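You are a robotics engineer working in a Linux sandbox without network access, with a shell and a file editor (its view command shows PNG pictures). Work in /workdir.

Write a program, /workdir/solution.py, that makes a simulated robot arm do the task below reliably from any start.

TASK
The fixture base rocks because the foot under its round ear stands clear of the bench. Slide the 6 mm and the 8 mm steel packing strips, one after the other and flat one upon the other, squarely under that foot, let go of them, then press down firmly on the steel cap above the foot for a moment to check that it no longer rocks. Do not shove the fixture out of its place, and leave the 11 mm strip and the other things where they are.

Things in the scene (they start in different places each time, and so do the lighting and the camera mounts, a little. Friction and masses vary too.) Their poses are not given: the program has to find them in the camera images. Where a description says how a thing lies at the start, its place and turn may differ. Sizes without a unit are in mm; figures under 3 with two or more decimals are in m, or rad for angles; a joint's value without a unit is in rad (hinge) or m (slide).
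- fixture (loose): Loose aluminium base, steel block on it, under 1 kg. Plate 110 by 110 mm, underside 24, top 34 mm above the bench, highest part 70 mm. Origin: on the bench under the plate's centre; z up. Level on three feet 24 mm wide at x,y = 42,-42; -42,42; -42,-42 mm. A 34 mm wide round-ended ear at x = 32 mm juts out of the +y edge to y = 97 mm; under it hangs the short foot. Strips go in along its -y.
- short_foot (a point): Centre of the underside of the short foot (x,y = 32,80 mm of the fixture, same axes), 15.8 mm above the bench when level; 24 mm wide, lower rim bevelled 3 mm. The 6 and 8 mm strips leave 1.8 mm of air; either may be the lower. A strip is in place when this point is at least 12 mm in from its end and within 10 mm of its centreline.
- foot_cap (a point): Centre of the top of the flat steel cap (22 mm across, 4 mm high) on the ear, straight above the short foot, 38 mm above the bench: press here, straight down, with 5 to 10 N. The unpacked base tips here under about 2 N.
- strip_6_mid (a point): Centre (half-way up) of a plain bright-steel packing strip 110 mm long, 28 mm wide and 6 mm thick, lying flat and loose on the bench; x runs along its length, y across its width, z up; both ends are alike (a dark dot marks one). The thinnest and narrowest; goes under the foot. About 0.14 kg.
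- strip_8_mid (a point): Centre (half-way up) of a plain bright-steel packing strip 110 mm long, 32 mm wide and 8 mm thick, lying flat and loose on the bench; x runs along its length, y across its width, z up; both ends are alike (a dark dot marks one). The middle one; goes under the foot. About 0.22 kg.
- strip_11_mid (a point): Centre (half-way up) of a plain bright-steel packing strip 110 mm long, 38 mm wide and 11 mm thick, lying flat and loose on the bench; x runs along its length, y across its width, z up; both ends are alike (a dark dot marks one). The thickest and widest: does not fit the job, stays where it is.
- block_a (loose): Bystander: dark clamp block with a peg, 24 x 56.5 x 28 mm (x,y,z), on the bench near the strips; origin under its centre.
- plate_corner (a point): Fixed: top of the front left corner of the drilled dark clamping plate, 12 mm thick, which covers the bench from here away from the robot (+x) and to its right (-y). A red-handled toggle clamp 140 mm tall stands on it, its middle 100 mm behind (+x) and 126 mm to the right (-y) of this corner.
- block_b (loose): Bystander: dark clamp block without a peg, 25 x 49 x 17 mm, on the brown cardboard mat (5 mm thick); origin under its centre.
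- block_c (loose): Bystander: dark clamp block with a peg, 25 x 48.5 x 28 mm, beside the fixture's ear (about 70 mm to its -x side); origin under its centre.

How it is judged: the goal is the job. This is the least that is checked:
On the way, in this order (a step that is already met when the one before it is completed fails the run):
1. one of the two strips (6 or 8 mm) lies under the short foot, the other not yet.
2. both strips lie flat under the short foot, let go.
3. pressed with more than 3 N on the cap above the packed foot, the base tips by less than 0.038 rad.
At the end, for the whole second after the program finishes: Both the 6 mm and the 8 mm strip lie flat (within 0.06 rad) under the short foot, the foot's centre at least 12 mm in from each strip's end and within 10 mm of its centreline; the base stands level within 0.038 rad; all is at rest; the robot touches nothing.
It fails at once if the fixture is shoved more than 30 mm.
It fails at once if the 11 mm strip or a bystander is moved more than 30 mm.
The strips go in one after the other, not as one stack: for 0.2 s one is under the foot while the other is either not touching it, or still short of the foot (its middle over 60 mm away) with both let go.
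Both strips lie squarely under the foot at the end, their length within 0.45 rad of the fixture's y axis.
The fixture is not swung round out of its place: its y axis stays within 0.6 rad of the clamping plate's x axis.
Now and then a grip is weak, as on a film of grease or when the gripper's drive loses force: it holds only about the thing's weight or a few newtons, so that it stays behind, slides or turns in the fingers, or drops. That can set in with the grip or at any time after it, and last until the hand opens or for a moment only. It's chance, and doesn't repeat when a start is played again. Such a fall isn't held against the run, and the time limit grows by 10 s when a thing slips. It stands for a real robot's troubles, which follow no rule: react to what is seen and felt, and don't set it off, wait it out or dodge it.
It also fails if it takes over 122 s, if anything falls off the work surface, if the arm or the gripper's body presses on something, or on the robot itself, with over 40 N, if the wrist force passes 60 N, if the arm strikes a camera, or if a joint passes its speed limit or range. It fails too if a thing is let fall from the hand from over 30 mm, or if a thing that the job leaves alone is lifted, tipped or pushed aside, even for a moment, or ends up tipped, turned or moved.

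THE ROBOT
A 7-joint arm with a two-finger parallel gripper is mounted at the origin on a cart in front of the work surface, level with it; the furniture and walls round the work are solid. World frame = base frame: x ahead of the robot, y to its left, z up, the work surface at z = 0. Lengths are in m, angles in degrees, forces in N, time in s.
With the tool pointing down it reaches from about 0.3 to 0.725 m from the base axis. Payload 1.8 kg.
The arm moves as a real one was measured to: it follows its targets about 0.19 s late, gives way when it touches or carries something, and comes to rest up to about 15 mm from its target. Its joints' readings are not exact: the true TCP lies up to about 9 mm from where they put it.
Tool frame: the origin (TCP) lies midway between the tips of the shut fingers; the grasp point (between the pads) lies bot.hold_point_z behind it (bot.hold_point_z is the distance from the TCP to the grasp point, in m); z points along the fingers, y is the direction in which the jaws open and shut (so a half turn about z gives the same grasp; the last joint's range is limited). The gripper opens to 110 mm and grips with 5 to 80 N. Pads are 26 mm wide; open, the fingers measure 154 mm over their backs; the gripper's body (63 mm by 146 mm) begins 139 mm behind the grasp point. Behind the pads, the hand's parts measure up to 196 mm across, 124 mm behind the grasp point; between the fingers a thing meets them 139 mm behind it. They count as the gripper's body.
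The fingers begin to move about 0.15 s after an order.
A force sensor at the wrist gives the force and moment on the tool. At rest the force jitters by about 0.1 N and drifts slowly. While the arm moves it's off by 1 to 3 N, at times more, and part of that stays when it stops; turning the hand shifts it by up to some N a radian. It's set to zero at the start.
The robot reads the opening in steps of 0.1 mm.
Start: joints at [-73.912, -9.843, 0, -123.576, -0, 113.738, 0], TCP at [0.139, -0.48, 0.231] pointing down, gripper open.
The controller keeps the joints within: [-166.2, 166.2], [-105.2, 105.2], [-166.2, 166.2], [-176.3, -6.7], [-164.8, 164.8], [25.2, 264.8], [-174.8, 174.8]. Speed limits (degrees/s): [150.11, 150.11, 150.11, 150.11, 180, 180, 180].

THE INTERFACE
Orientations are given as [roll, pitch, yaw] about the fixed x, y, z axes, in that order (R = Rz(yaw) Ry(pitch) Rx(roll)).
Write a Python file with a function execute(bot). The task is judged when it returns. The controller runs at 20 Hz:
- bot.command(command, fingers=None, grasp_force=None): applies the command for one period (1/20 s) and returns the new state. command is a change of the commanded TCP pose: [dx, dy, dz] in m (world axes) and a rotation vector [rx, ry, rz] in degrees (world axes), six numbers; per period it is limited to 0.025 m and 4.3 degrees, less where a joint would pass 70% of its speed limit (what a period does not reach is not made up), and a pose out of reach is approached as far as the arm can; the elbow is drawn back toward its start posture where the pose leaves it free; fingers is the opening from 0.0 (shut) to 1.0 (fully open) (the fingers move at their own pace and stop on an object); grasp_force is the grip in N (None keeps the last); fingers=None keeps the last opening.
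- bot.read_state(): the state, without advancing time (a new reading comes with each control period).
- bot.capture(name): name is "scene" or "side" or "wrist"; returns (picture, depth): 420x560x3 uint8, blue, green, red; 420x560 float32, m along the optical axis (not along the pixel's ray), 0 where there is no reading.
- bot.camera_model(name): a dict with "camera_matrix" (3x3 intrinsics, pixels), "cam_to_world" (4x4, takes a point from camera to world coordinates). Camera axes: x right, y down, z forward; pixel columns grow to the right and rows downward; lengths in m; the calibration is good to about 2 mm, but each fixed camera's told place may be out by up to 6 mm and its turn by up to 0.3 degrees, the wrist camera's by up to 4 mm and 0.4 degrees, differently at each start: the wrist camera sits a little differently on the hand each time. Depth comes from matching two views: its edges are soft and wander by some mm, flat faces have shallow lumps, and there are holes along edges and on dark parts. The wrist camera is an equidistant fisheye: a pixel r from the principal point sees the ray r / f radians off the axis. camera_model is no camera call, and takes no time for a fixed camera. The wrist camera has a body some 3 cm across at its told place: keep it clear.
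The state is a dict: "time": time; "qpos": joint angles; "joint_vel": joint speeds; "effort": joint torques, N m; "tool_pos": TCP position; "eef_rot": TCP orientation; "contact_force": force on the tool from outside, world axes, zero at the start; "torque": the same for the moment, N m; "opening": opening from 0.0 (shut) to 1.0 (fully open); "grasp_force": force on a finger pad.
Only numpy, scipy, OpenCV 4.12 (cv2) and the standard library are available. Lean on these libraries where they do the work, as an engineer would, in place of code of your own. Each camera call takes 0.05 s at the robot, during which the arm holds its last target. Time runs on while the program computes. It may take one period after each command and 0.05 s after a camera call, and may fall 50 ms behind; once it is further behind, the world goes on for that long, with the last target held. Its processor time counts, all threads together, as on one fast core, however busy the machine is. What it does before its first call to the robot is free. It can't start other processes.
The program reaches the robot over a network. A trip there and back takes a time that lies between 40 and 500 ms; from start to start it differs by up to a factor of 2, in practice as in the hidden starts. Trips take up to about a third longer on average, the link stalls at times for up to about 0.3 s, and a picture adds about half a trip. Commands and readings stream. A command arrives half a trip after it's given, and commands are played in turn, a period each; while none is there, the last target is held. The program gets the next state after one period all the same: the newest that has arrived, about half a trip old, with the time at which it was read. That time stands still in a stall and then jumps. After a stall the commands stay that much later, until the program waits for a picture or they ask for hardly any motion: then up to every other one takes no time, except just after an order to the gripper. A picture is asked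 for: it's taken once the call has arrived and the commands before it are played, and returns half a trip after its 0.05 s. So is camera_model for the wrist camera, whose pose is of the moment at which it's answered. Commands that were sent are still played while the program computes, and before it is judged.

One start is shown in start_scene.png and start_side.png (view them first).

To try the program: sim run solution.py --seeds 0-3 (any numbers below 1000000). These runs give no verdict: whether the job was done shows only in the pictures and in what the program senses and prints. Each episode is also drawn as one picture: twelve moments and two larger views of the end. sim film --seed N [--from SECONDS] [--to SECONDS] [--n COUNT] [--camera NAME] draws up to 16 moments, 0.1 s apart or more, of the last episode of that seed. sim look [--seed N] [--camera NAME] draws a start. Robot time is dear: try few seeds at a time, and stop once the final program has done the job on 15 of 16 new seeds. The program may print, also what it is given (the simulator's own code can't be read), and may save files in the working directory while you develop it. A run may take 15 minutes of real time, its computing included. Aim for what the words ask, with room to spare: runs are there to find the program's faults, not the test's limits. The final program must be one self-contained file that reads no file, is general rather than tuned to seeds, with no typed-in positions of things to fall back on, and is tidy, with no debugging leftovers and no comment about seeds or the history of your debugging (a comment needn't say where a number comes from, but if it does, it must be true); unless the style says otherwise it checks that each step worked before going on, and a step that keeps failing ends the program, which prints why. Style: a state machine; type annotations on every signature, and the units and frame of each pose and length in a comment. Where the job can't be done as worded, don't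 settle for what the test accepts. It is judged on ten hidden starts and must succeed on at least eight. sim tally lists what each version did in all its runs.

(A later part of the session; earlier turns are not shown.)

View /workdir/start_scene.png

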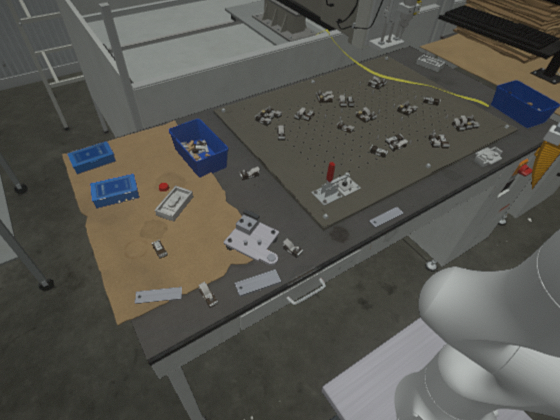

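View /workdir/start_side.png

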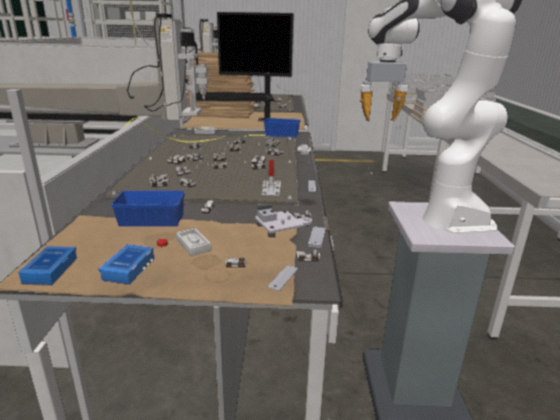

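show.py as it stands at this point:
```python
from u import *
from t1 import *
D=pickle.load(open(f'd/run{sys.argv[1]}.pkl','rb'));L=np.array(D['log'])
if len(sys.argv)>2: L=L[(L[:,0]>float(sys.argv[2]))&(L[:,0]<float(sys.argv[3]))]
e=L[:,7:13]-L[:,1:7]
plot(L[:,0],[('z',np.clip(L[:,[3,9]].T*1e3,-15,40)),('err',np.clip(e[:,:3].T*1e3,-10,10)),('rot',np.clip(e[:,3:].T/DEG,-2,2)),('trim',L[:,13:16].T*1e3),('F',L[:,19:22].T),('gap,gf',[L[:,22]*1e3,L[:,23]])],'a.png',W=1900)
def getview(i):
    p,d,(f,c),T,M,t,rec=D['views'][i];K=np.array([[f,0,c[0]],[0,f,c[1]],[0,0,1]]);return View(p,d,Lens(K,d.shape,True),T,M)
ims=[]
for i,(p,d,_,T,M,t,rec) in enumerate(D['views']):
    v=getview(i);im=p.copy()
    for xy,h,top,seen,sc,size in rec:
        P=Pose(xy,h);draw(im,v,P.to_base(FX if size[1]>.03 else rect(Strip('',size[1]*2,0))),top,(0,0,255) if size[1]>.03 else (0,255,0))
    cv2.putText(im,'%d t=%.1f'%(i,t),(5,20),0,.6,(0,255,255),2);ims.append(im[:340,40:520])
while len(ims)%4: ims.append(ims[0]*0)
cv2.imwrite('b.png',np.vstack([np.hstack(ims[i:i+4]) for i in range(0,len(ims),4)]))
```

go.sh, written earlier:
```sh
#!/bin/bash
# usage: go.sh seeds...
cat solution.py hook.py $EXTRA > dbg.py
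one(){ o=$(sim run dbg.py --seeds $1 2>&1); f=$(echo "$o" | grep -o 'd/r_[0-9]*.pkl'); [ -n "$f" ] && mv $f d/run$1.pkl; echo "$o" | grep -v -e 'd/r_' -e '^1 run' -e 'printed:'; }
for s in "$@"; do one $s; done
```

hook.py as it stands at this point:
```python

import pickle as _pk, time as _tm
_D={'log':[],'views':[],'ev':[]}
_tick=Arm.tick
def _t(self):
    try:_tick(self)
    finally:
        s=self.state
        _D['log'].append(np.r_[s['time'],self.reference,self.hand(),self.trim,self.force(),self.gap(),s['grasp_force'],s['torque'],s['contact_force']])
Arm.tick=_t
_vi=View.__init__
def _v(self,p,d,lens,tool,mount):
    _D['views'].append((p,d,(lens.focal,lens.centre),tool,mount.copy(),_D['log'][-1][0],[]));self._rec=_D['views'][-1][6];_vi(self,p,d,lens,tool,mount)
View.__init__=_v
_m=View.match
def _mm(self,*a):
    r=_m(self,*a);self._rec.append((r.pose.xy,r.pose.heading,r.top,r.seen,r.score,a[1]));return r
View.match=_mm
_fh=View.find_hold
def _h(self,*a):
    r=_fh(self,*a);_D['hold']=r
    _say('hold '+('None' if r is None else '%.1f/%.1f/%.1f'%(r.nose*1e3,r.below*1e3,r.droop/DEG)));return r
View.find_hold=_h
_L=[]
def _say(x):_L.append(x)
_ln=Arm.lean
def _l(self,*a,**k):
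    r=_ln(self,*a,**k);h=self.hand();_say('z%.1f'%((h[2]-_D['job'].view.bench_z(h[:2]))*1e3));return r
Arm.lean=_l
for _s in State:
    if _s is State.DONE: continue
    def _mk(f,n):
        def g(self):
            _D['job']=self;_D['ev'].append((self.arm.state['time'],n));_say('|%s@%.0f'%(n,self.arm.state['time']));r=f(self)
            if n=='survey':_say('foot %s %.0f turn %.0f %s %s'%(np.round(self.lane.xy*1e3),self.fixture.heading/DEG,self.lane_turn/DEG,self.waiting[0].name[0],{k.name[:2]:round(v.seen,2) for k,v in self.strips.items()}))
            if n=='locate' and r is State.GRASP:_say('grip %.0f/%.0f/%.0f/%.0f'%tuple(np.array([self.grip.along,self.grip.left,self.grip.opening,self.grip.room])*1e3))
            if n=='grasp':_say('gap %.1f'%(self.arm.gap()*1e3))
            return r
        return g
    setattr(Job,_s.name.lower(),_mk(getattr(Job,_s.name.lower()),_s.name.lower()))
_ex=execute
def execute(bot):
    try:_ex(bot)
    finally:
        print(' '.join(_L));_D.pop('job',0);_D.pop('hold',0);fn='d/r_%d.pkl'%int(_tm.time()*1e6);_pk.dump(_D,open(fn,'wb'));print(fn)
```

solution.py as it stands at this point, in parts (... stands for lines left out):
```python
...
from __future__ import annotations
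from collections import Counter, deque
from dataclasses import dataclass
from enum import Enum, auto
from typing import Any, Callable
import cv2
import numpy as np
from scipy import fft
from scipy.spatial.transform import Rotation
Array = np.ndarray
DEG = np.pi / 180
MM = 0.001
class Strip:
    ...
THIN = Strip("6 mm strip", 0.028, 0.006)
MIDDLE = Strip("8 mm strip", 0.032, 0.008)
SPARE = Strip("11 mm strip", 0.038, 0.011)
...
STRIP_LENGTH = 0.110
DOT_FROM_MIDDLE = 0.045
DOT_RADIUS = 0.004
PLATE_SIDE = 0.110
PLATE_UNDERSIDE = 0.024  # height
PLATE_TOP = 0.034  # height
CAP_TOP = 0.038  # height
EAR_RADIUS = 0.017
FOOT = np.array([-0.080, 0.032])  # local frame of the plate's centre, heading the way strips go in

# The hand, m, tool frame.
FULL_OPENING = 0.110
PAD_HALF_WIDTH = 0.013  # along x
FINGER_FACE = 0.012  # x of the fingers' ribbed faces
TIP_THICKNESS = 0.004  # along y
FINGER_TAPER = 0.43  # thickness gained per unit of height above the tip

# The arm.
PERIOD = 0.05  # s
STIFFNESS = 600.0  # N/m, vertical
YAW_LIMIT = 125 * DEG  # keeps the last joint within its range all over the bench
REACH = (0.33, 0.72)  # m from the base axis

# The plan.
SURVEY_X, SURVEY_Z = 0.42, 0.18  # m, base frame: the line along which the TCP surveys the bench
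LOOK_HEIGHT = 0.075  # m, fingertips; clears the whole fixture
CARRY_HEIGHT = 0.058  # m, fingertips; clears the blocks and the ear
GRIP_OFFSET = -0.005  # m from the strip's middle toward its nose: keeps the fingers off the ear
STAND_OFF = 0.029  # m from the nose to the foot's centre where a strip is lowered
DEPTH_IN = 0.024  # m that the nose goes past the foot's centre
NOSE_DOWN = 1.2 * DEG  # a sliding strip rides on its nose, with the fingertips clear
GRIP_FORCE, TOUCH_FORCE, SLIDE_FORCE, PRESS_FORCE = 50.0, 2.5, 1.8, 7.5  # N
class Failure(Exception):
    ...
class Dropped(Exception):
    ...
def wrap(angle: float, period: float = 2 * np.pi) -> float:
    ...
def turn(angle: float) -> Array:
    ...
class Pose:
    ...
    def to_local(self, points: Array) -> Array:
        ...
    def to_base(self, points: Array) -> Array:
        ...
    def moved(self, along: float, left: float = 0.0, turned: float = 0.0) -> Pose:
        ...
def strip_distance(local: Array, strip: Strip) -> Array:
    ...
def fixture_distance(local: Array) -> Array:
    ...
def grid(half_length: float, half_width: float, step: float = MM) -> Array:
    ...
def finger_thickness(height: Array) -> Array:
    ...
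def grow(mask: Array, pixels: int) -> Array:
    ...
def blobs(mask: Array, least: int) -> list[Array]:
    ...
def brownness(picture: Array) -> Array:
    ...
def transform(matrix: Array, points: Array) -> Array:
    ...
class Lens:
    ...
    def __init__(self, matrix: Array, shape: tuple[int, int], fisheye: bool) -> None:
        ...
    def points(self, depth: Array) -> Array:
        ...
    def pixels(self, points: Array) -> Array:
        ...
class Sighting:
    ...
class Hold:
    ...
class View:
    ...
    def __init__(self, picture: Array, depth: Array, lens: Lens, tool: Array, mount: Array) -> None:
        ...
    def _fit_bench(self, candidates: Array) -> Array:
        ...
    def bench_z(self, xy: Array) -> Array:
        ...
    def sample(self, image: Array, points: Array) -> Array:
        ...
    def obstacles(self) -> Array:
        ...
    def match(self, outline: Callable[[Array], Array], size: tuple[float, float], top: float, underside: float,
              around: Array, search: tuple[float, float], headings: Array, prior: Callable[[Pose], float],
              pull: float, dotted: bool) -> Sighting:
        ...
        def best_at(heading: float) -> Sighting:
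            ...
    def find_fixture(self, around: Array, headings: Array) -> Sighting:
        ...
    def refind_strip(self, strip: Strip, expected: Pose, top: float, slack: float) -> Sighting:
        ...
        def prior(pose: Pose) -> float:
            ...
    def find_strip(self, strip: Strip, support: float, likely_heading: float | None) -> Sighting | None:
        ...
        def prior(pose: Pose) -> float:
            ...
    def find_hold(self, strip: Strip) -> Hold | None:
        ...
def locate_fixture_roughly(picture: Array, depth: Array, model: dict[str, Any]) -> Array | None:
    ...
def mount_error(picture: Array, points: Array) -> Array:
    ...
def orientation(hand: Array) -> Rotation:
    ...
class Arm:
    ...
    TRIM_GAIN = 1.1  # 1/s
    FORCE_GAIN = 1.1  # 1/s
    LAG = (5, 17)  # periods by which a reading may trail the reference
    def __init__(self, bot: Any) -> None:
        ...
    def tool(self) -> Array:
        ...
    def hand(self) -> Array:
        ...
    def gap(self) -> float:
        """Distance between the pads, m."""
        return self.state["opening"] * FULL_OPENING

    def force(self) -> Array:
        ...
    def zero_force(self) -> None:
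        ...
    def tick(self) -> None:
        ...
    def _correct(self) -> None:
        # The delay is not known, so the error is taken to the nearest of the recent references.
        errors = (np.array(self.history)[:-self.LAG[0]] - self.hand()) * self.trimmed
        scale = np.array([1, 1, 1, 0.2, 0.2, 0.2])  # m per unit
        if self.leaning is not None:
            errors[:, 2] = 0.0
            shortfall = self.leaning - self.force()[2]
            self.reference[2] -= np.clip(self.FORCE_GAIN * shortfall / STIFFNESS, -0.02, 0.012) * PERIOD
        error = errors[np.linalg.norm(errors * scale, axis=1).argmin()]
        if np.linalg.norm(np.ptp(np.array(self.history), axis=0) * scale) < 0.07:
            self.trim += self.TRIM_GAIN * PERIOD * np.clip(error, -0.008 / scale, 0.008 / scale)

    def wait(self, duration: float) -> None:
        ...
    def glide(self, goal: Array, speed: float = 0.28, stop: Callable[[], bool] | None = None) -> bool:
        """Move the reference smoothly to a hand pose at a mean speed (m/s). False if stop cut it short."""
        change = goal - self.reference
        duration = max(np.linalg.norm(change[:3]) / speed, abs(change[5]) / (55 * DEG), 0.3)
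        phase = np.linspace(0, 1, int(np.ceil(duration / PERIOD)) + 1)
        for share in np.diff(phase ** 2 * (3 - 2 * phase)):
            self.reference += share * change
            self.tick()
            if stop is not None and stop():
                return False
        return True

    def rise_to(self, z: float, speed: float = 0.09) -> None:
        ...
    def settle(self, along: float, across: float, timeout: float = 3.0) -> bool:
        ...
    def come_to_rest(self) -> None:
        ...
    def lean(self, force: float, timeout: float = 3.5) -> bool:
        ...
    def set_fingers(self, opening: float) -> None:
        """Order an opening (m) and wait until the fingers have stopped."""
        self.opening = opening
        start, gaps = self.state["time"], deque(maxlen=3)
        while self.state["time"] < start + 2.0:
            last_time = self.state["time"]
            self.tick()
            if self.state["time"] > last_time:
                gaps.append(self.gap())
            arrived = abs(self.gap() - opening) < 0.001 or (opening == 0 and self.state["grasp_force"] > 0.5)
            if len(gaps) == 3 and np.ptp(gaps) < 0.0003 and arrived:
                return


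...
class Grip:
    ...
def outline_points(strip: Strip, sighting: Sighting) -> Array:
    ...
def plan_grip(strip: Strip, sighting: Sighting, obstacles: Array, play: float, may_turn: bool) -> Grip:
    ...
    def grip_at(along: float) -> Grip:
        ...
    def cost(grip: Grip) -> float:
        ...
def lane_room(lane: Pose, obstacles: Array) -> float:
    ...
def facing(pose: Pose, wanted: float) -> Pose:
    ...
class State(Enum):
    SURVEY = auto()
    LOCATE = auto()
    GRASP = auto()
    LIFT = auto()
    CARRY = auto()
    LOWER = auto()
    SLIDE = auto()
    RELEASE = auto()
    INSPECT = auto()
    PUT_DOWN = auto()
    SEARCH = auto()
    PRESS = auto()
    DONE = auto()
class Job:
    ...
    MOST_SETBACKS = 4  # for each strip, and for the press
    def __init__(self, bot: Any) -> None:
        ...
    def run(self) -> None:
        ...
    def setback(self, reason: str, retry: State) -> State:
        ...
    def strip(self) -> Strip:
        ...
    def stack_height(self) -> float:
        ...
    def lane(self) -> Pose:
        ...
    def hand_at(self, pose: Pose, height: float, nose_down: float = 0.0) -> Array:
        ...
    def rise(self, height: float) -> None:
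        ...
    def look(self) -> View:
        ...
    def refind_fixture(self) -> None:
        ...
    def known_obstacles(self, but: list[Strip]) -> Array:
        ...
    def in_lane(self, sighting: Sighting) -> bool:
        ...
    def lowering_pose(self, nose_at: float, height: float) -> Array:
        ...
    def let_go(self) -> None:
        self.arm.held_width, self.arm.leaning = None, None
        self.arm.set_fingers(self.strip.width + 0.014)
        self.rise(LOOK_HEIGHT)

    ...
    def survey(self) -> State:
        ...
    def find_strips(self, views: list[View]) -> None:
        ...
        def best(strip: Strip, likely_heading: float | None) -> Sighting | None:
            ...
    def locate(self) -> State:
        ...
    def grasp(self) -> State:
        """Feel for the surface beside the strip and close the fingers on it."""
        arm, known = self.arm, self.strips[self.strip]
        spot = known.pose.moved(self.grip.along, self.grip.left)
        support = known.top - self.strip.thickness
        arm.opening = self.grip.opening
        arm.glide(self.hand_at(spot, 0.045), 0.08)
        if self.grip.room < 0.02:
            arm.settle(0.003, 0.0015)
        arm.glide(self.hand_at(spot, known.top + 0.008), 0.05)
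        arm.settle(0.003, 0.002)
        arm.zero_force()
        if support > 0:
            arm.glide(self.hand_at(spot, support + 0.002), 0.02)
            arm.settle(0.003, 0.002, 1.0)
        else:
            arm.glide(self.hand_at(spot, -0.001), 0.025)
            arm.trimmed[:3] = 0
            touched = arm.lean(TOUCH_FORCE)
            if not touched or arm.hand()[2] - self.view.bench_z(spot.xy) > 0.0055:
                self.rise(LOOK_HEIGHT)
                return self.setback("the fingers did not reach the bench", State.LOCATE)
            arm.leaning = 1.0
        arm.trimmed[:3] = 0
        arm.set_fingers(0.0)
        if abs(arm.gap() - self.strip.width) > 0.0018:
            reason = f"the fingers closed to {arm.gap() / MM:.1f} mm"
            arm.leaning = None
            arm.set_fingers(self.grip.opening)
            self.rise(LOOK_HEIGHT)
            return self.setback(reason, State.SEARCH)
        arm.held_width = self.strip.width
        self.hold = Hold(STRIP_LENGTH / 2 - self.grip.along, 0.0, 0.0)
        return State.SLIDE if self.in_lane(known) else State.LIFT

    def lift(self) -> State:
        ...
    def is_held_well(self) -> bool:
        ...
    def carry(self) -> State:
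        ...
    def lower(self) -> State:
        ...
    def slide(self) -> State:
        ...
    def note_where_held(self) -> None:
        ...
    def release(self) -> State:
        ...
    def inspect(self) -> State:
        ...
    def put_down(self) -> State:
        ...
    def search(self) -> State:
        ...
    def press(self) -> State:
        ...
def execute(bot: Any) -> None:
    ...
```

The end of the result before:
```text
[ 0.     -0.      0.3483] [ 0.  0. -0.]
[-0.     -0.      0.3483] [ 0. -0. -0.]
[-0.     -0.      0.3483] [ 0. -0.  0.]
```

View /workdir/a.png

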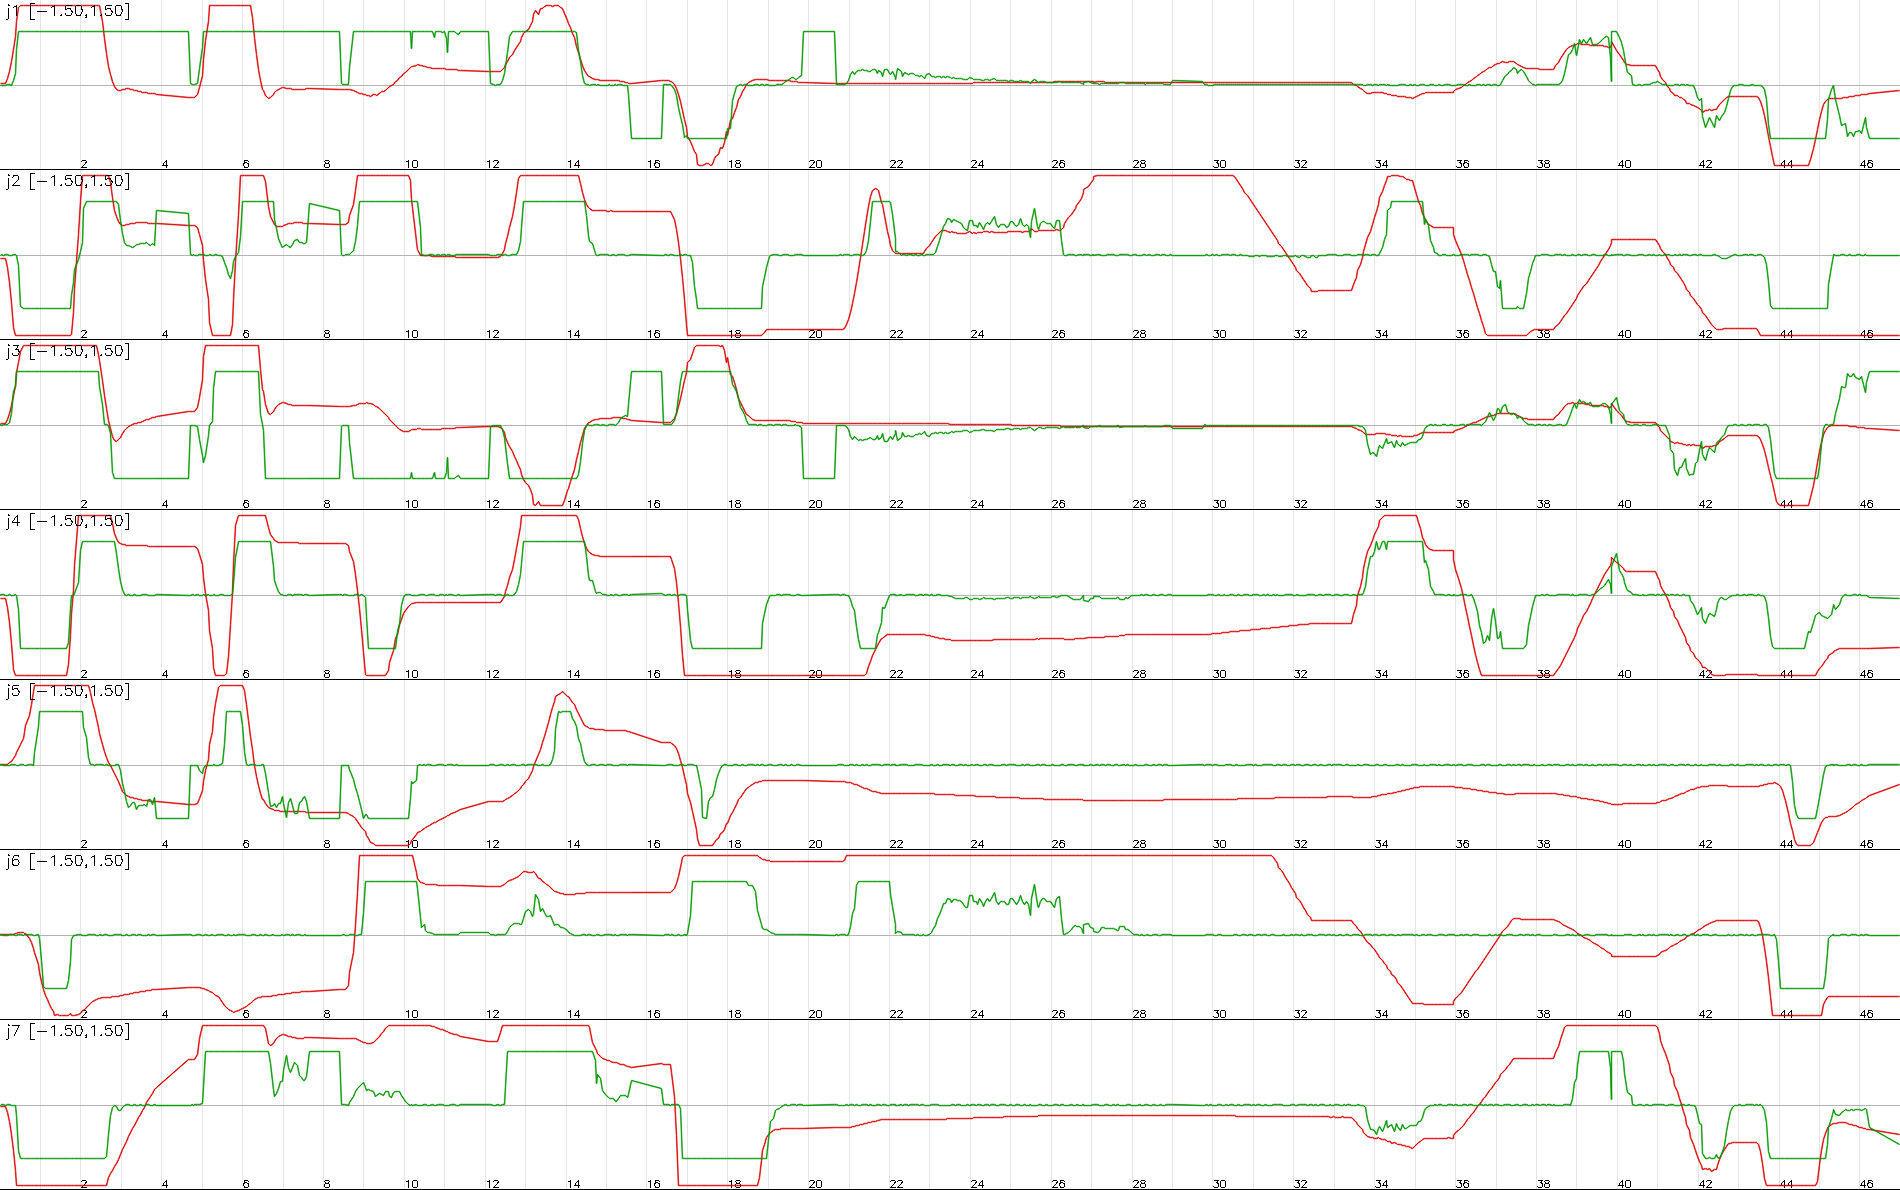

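```bash
cd /workdir; python3 - <<'E'
s=open('solution.py').read()
def rep(a,b):
    global s
    assert s.count(a)==1,(s.count(a),a);s=s.replace(a,b)
rep('(opening == 0 and self.state["grasp_force"] > 0.5)','(opening == 0 and self.gap() < was - 0.002)')
rep('start, gaps = self.state["time"], deque(maxlen=3)','start, was, gaps = self.state["time"], self.gap(), deque(maxlen=3)')
rep("""        for share in np.diff(phase ** 2 * (3 - 2 * phase)):
            self.reference += share * change
""","""        stale_trim = self.trim * (speed > 0.15)  # friction's share of the error does not outlast a transit
        for share in np.diff(phase ** 2 * (3 - 2 * phase)):
            self.reference += share * change
            self.trim -= share * stale_trim
""")
rep("""            arm.trimmed[:3] = 0
            touched = arm.lean(TOUCH_FORCE)
            if not touched or arm.hand()[2] - self.view.bench_z(spot.xy) > 0.0055:
""","""            touched = arm.lean(TOUCH_FORCE)
            misjudged = arm.hand()[2] - self.view.bench_z(spot.xy)
            if not touched or misjudged > 0.0055:
""")
rep("""        arm.held_width = self.strip.width
""","""        arm.held_width = self.strip.width
        if support == 0:  # the touch shows how far the camera's told place is out along the fingers
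            self.mount[2, 3] -= misjudged
            self.view.plane[2] += misjudged
""")
rep("arm.leaning = 1.0\n","arm.leaning = None\n")
open('solution.py','w').write(s)
E
sed -i "s/s\['torque'\],s\['contact_force'\]\]/s['torque'],s['contact_force'],s['qpos']]/" hook.py
./go.sh 0; python3 show.py 0
```

View /workdir/a.png

View /workdir/b.png

```text
seed 0: ran (76.6 s, 1.43 s of it while the program computed)
  peaks (forces smoothed over 0.04 s; joint_speed as a share of its limit): {'wrist_N': 6.09, 'joint_speed': 0.58}
    23.4 s, 8 mm strip: the fingers closed to 28.9 mm; going on with SEARCH
    36.6 s, 8 mm strip: the fingers closed to 28.9 mm; going on with SEARCH
    49.2 s, 8 mm strip: the fingers closed to 28.9 mm; going on with SEARCH
    62.1 s, 8 mm strip: the fingers closed to 28.9 mm; going on with SEARCH
    stopped: 8 mm strip: the fingers closed to 28.9 mm, after 4 earlier setbacks
    |survey@0 foot [472. 102.] 32 turn 0 8 {'6 ': 0.95, '8 ': 0.96, '11': 0.98} |locate@11 grip -5/0/50/29 |grasp@17 z-3.8 gap 50.0 |search@23 |locate@27 grip -5/0/50/30 |grasp@30 z-3.9 gap 50.0 |search@37 |locate@40 grip -5/0/50/31 |grasp@43 z-3.9 gap 50.0 |search@49 |locate@52 grip -5/0/50/32 |grasp@55 z-3.9 gap 50.0 |search@62 |locate@65 grip -5/0/50/31 |grasp@68 z-3.8
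seed 0 drawn, picture: /workdir/pics/film_16_0.png
```

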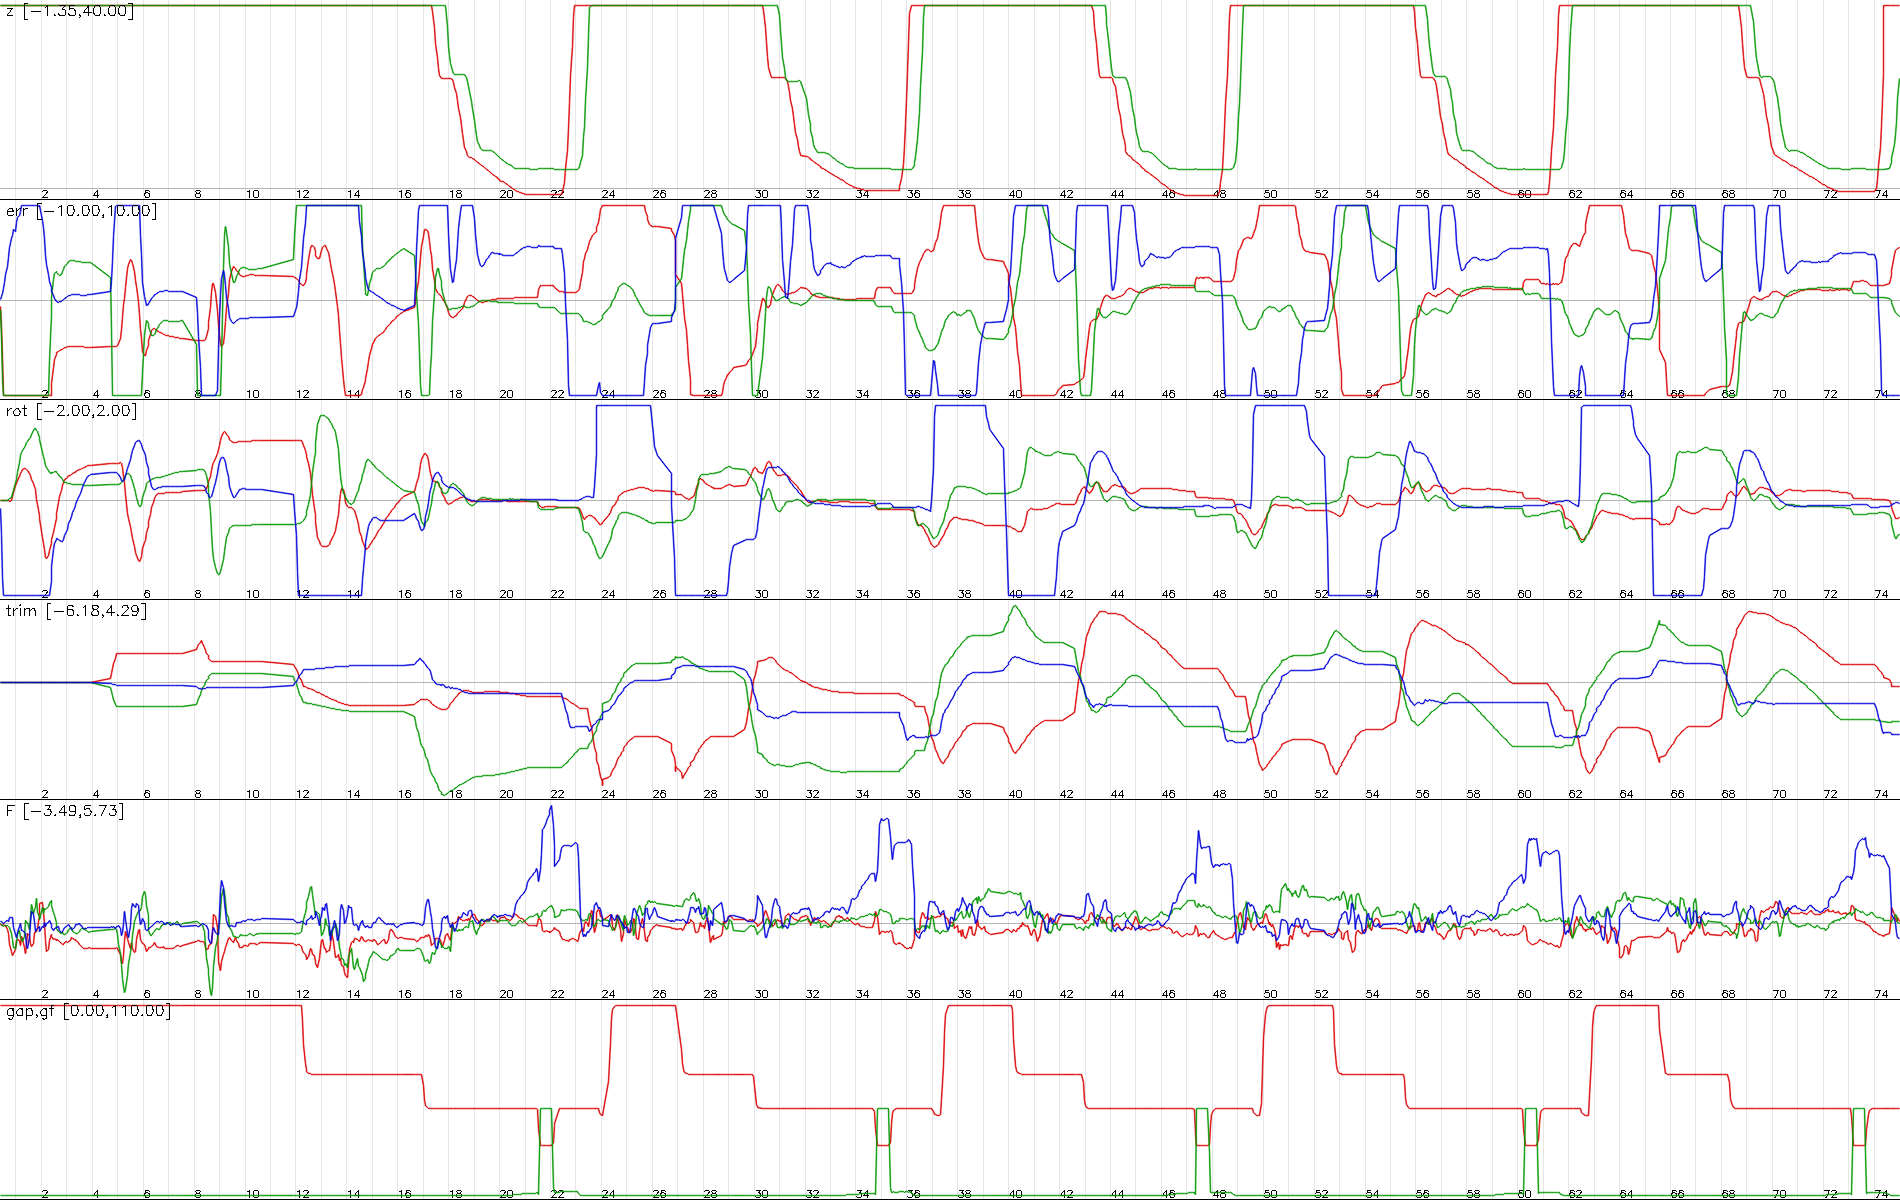

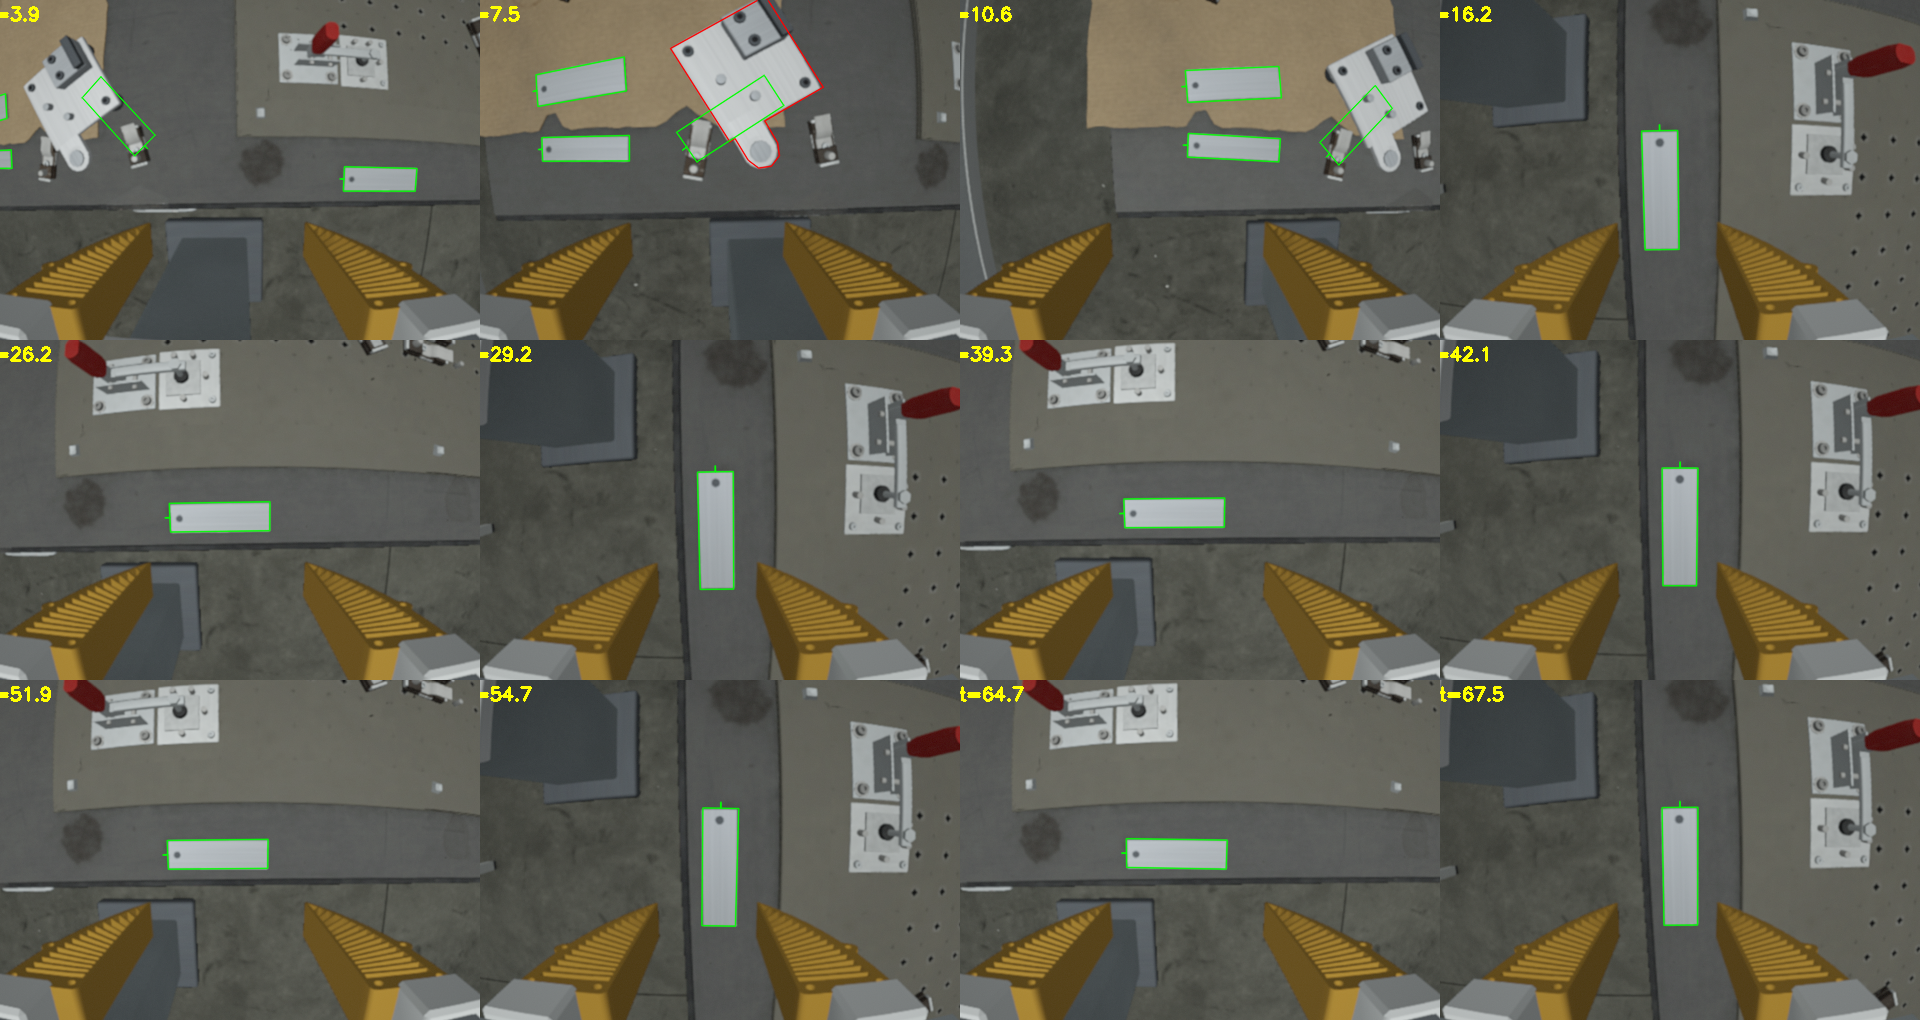

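```bash
cd /workdir; cat > ed.py <<'E'
s=open('solution.py').read()
def rep(a,b,n=1):
    global s
    assert s.count(a)==n,(s.count(a),a);s=s.replace(a,b)
def save(): open('solution.py','w').write(s)
E
python3 - <<'E'
from ed import *
rep('''        """Distance between the pads, m."""
        return self.state["opening"] * FULL_OPENING
''','''        """Distance between the fingertips, m, which bend outward under the grip."""
        return self.state["opening"] * FULL_OPENING + self.state["grasp_force"] * FINGER_GIVE
''')
rep("FINGER_TAPER = 0.43  # thickness gained per unit of height above the tip\n","FINGER_TAPER = 0.43  # thickness gained per unit of height above the tip\nFINGER_GIVE = 0.062 * MM  # per N of grip\n")
rep("""        stale_trim = self.trim * (speed > 0.15)  # friction's share of the error does not outlast a transit
""","""        transit = speed > 0.15
        stale_trim = self.trim.copy()
""")
rep("""            self.trim -= share * stale_trim
""","""            if transit:  # the standing error is mostly friction, and does not carry over to another place
                stale_trim -= share * first_trim
                self.trim = stale_trim.copy()
""")
rep("stale_trim = self.trim.copy()\n","first_trim, stale_trim = self.trim.copy(), self.trim.copy()\n")
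rep("""        if np.linalg.norm(np.ptp(np.array(self.history), axis=0) * scale) < 0.07:
""","""        if np.linalg.norm(np.ptp(np.array(self.history), axis=0) * scale) < 0.07:
""")
save()
E
echo "Job.MOST_SETBACKS=1" > one.py; EXTRA=one.py ./go.sh 0; python3 show.py 0
```

View /workdir/a.png

View /workdir/b.png

```text
seed 0: ran (74.88 s, 1.23 s of it while the program computed)
  peaks (forces smoothed over 0.04 s; joint_speed as a share of its limit): {'wrist_N': 7.68, 'joint_speed': 0.58}
    8 mm strip: 28 mm in, -2 mm off centre, -0 degrees off square, 56% in sight
    6 mm strip: 30 mm in, -1 mm off centre, -0 degrees off square, 52% in sight
    pressed with 7.6 N; the cap stood 2.3 mm below its level height
    done: the foot is packed and the base stands firm
    |survey@0 foot [471. 104.] 31 turn 0 8 {'6 ': 0.96, '8 ': 0.95, '11': 0.98} |locate@11 grip -5/0/50/30 |grasp@16 z-3.8 gap 32.0 |lift@22 hold 62.5/0.4/-0.1 |carry@24 hold 62.5/0.4/-0.0 |lower@28 z0.6 |slide@35 |release@39 |inspect@41 |locate@42 grip -5/0/46/36 |grasp@45 z-0.2 gap 27.8 |lift@49 hold 59.5/0.2/-0.1 |carry@51 hold 58.5/0.1/-0.2 |lower@54 z8.4 |slide@58 |release@63 |inspect@64 |press@66 z35.9
seed 0 drawn, picture: /workdir/pics/film_17_0.png
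```

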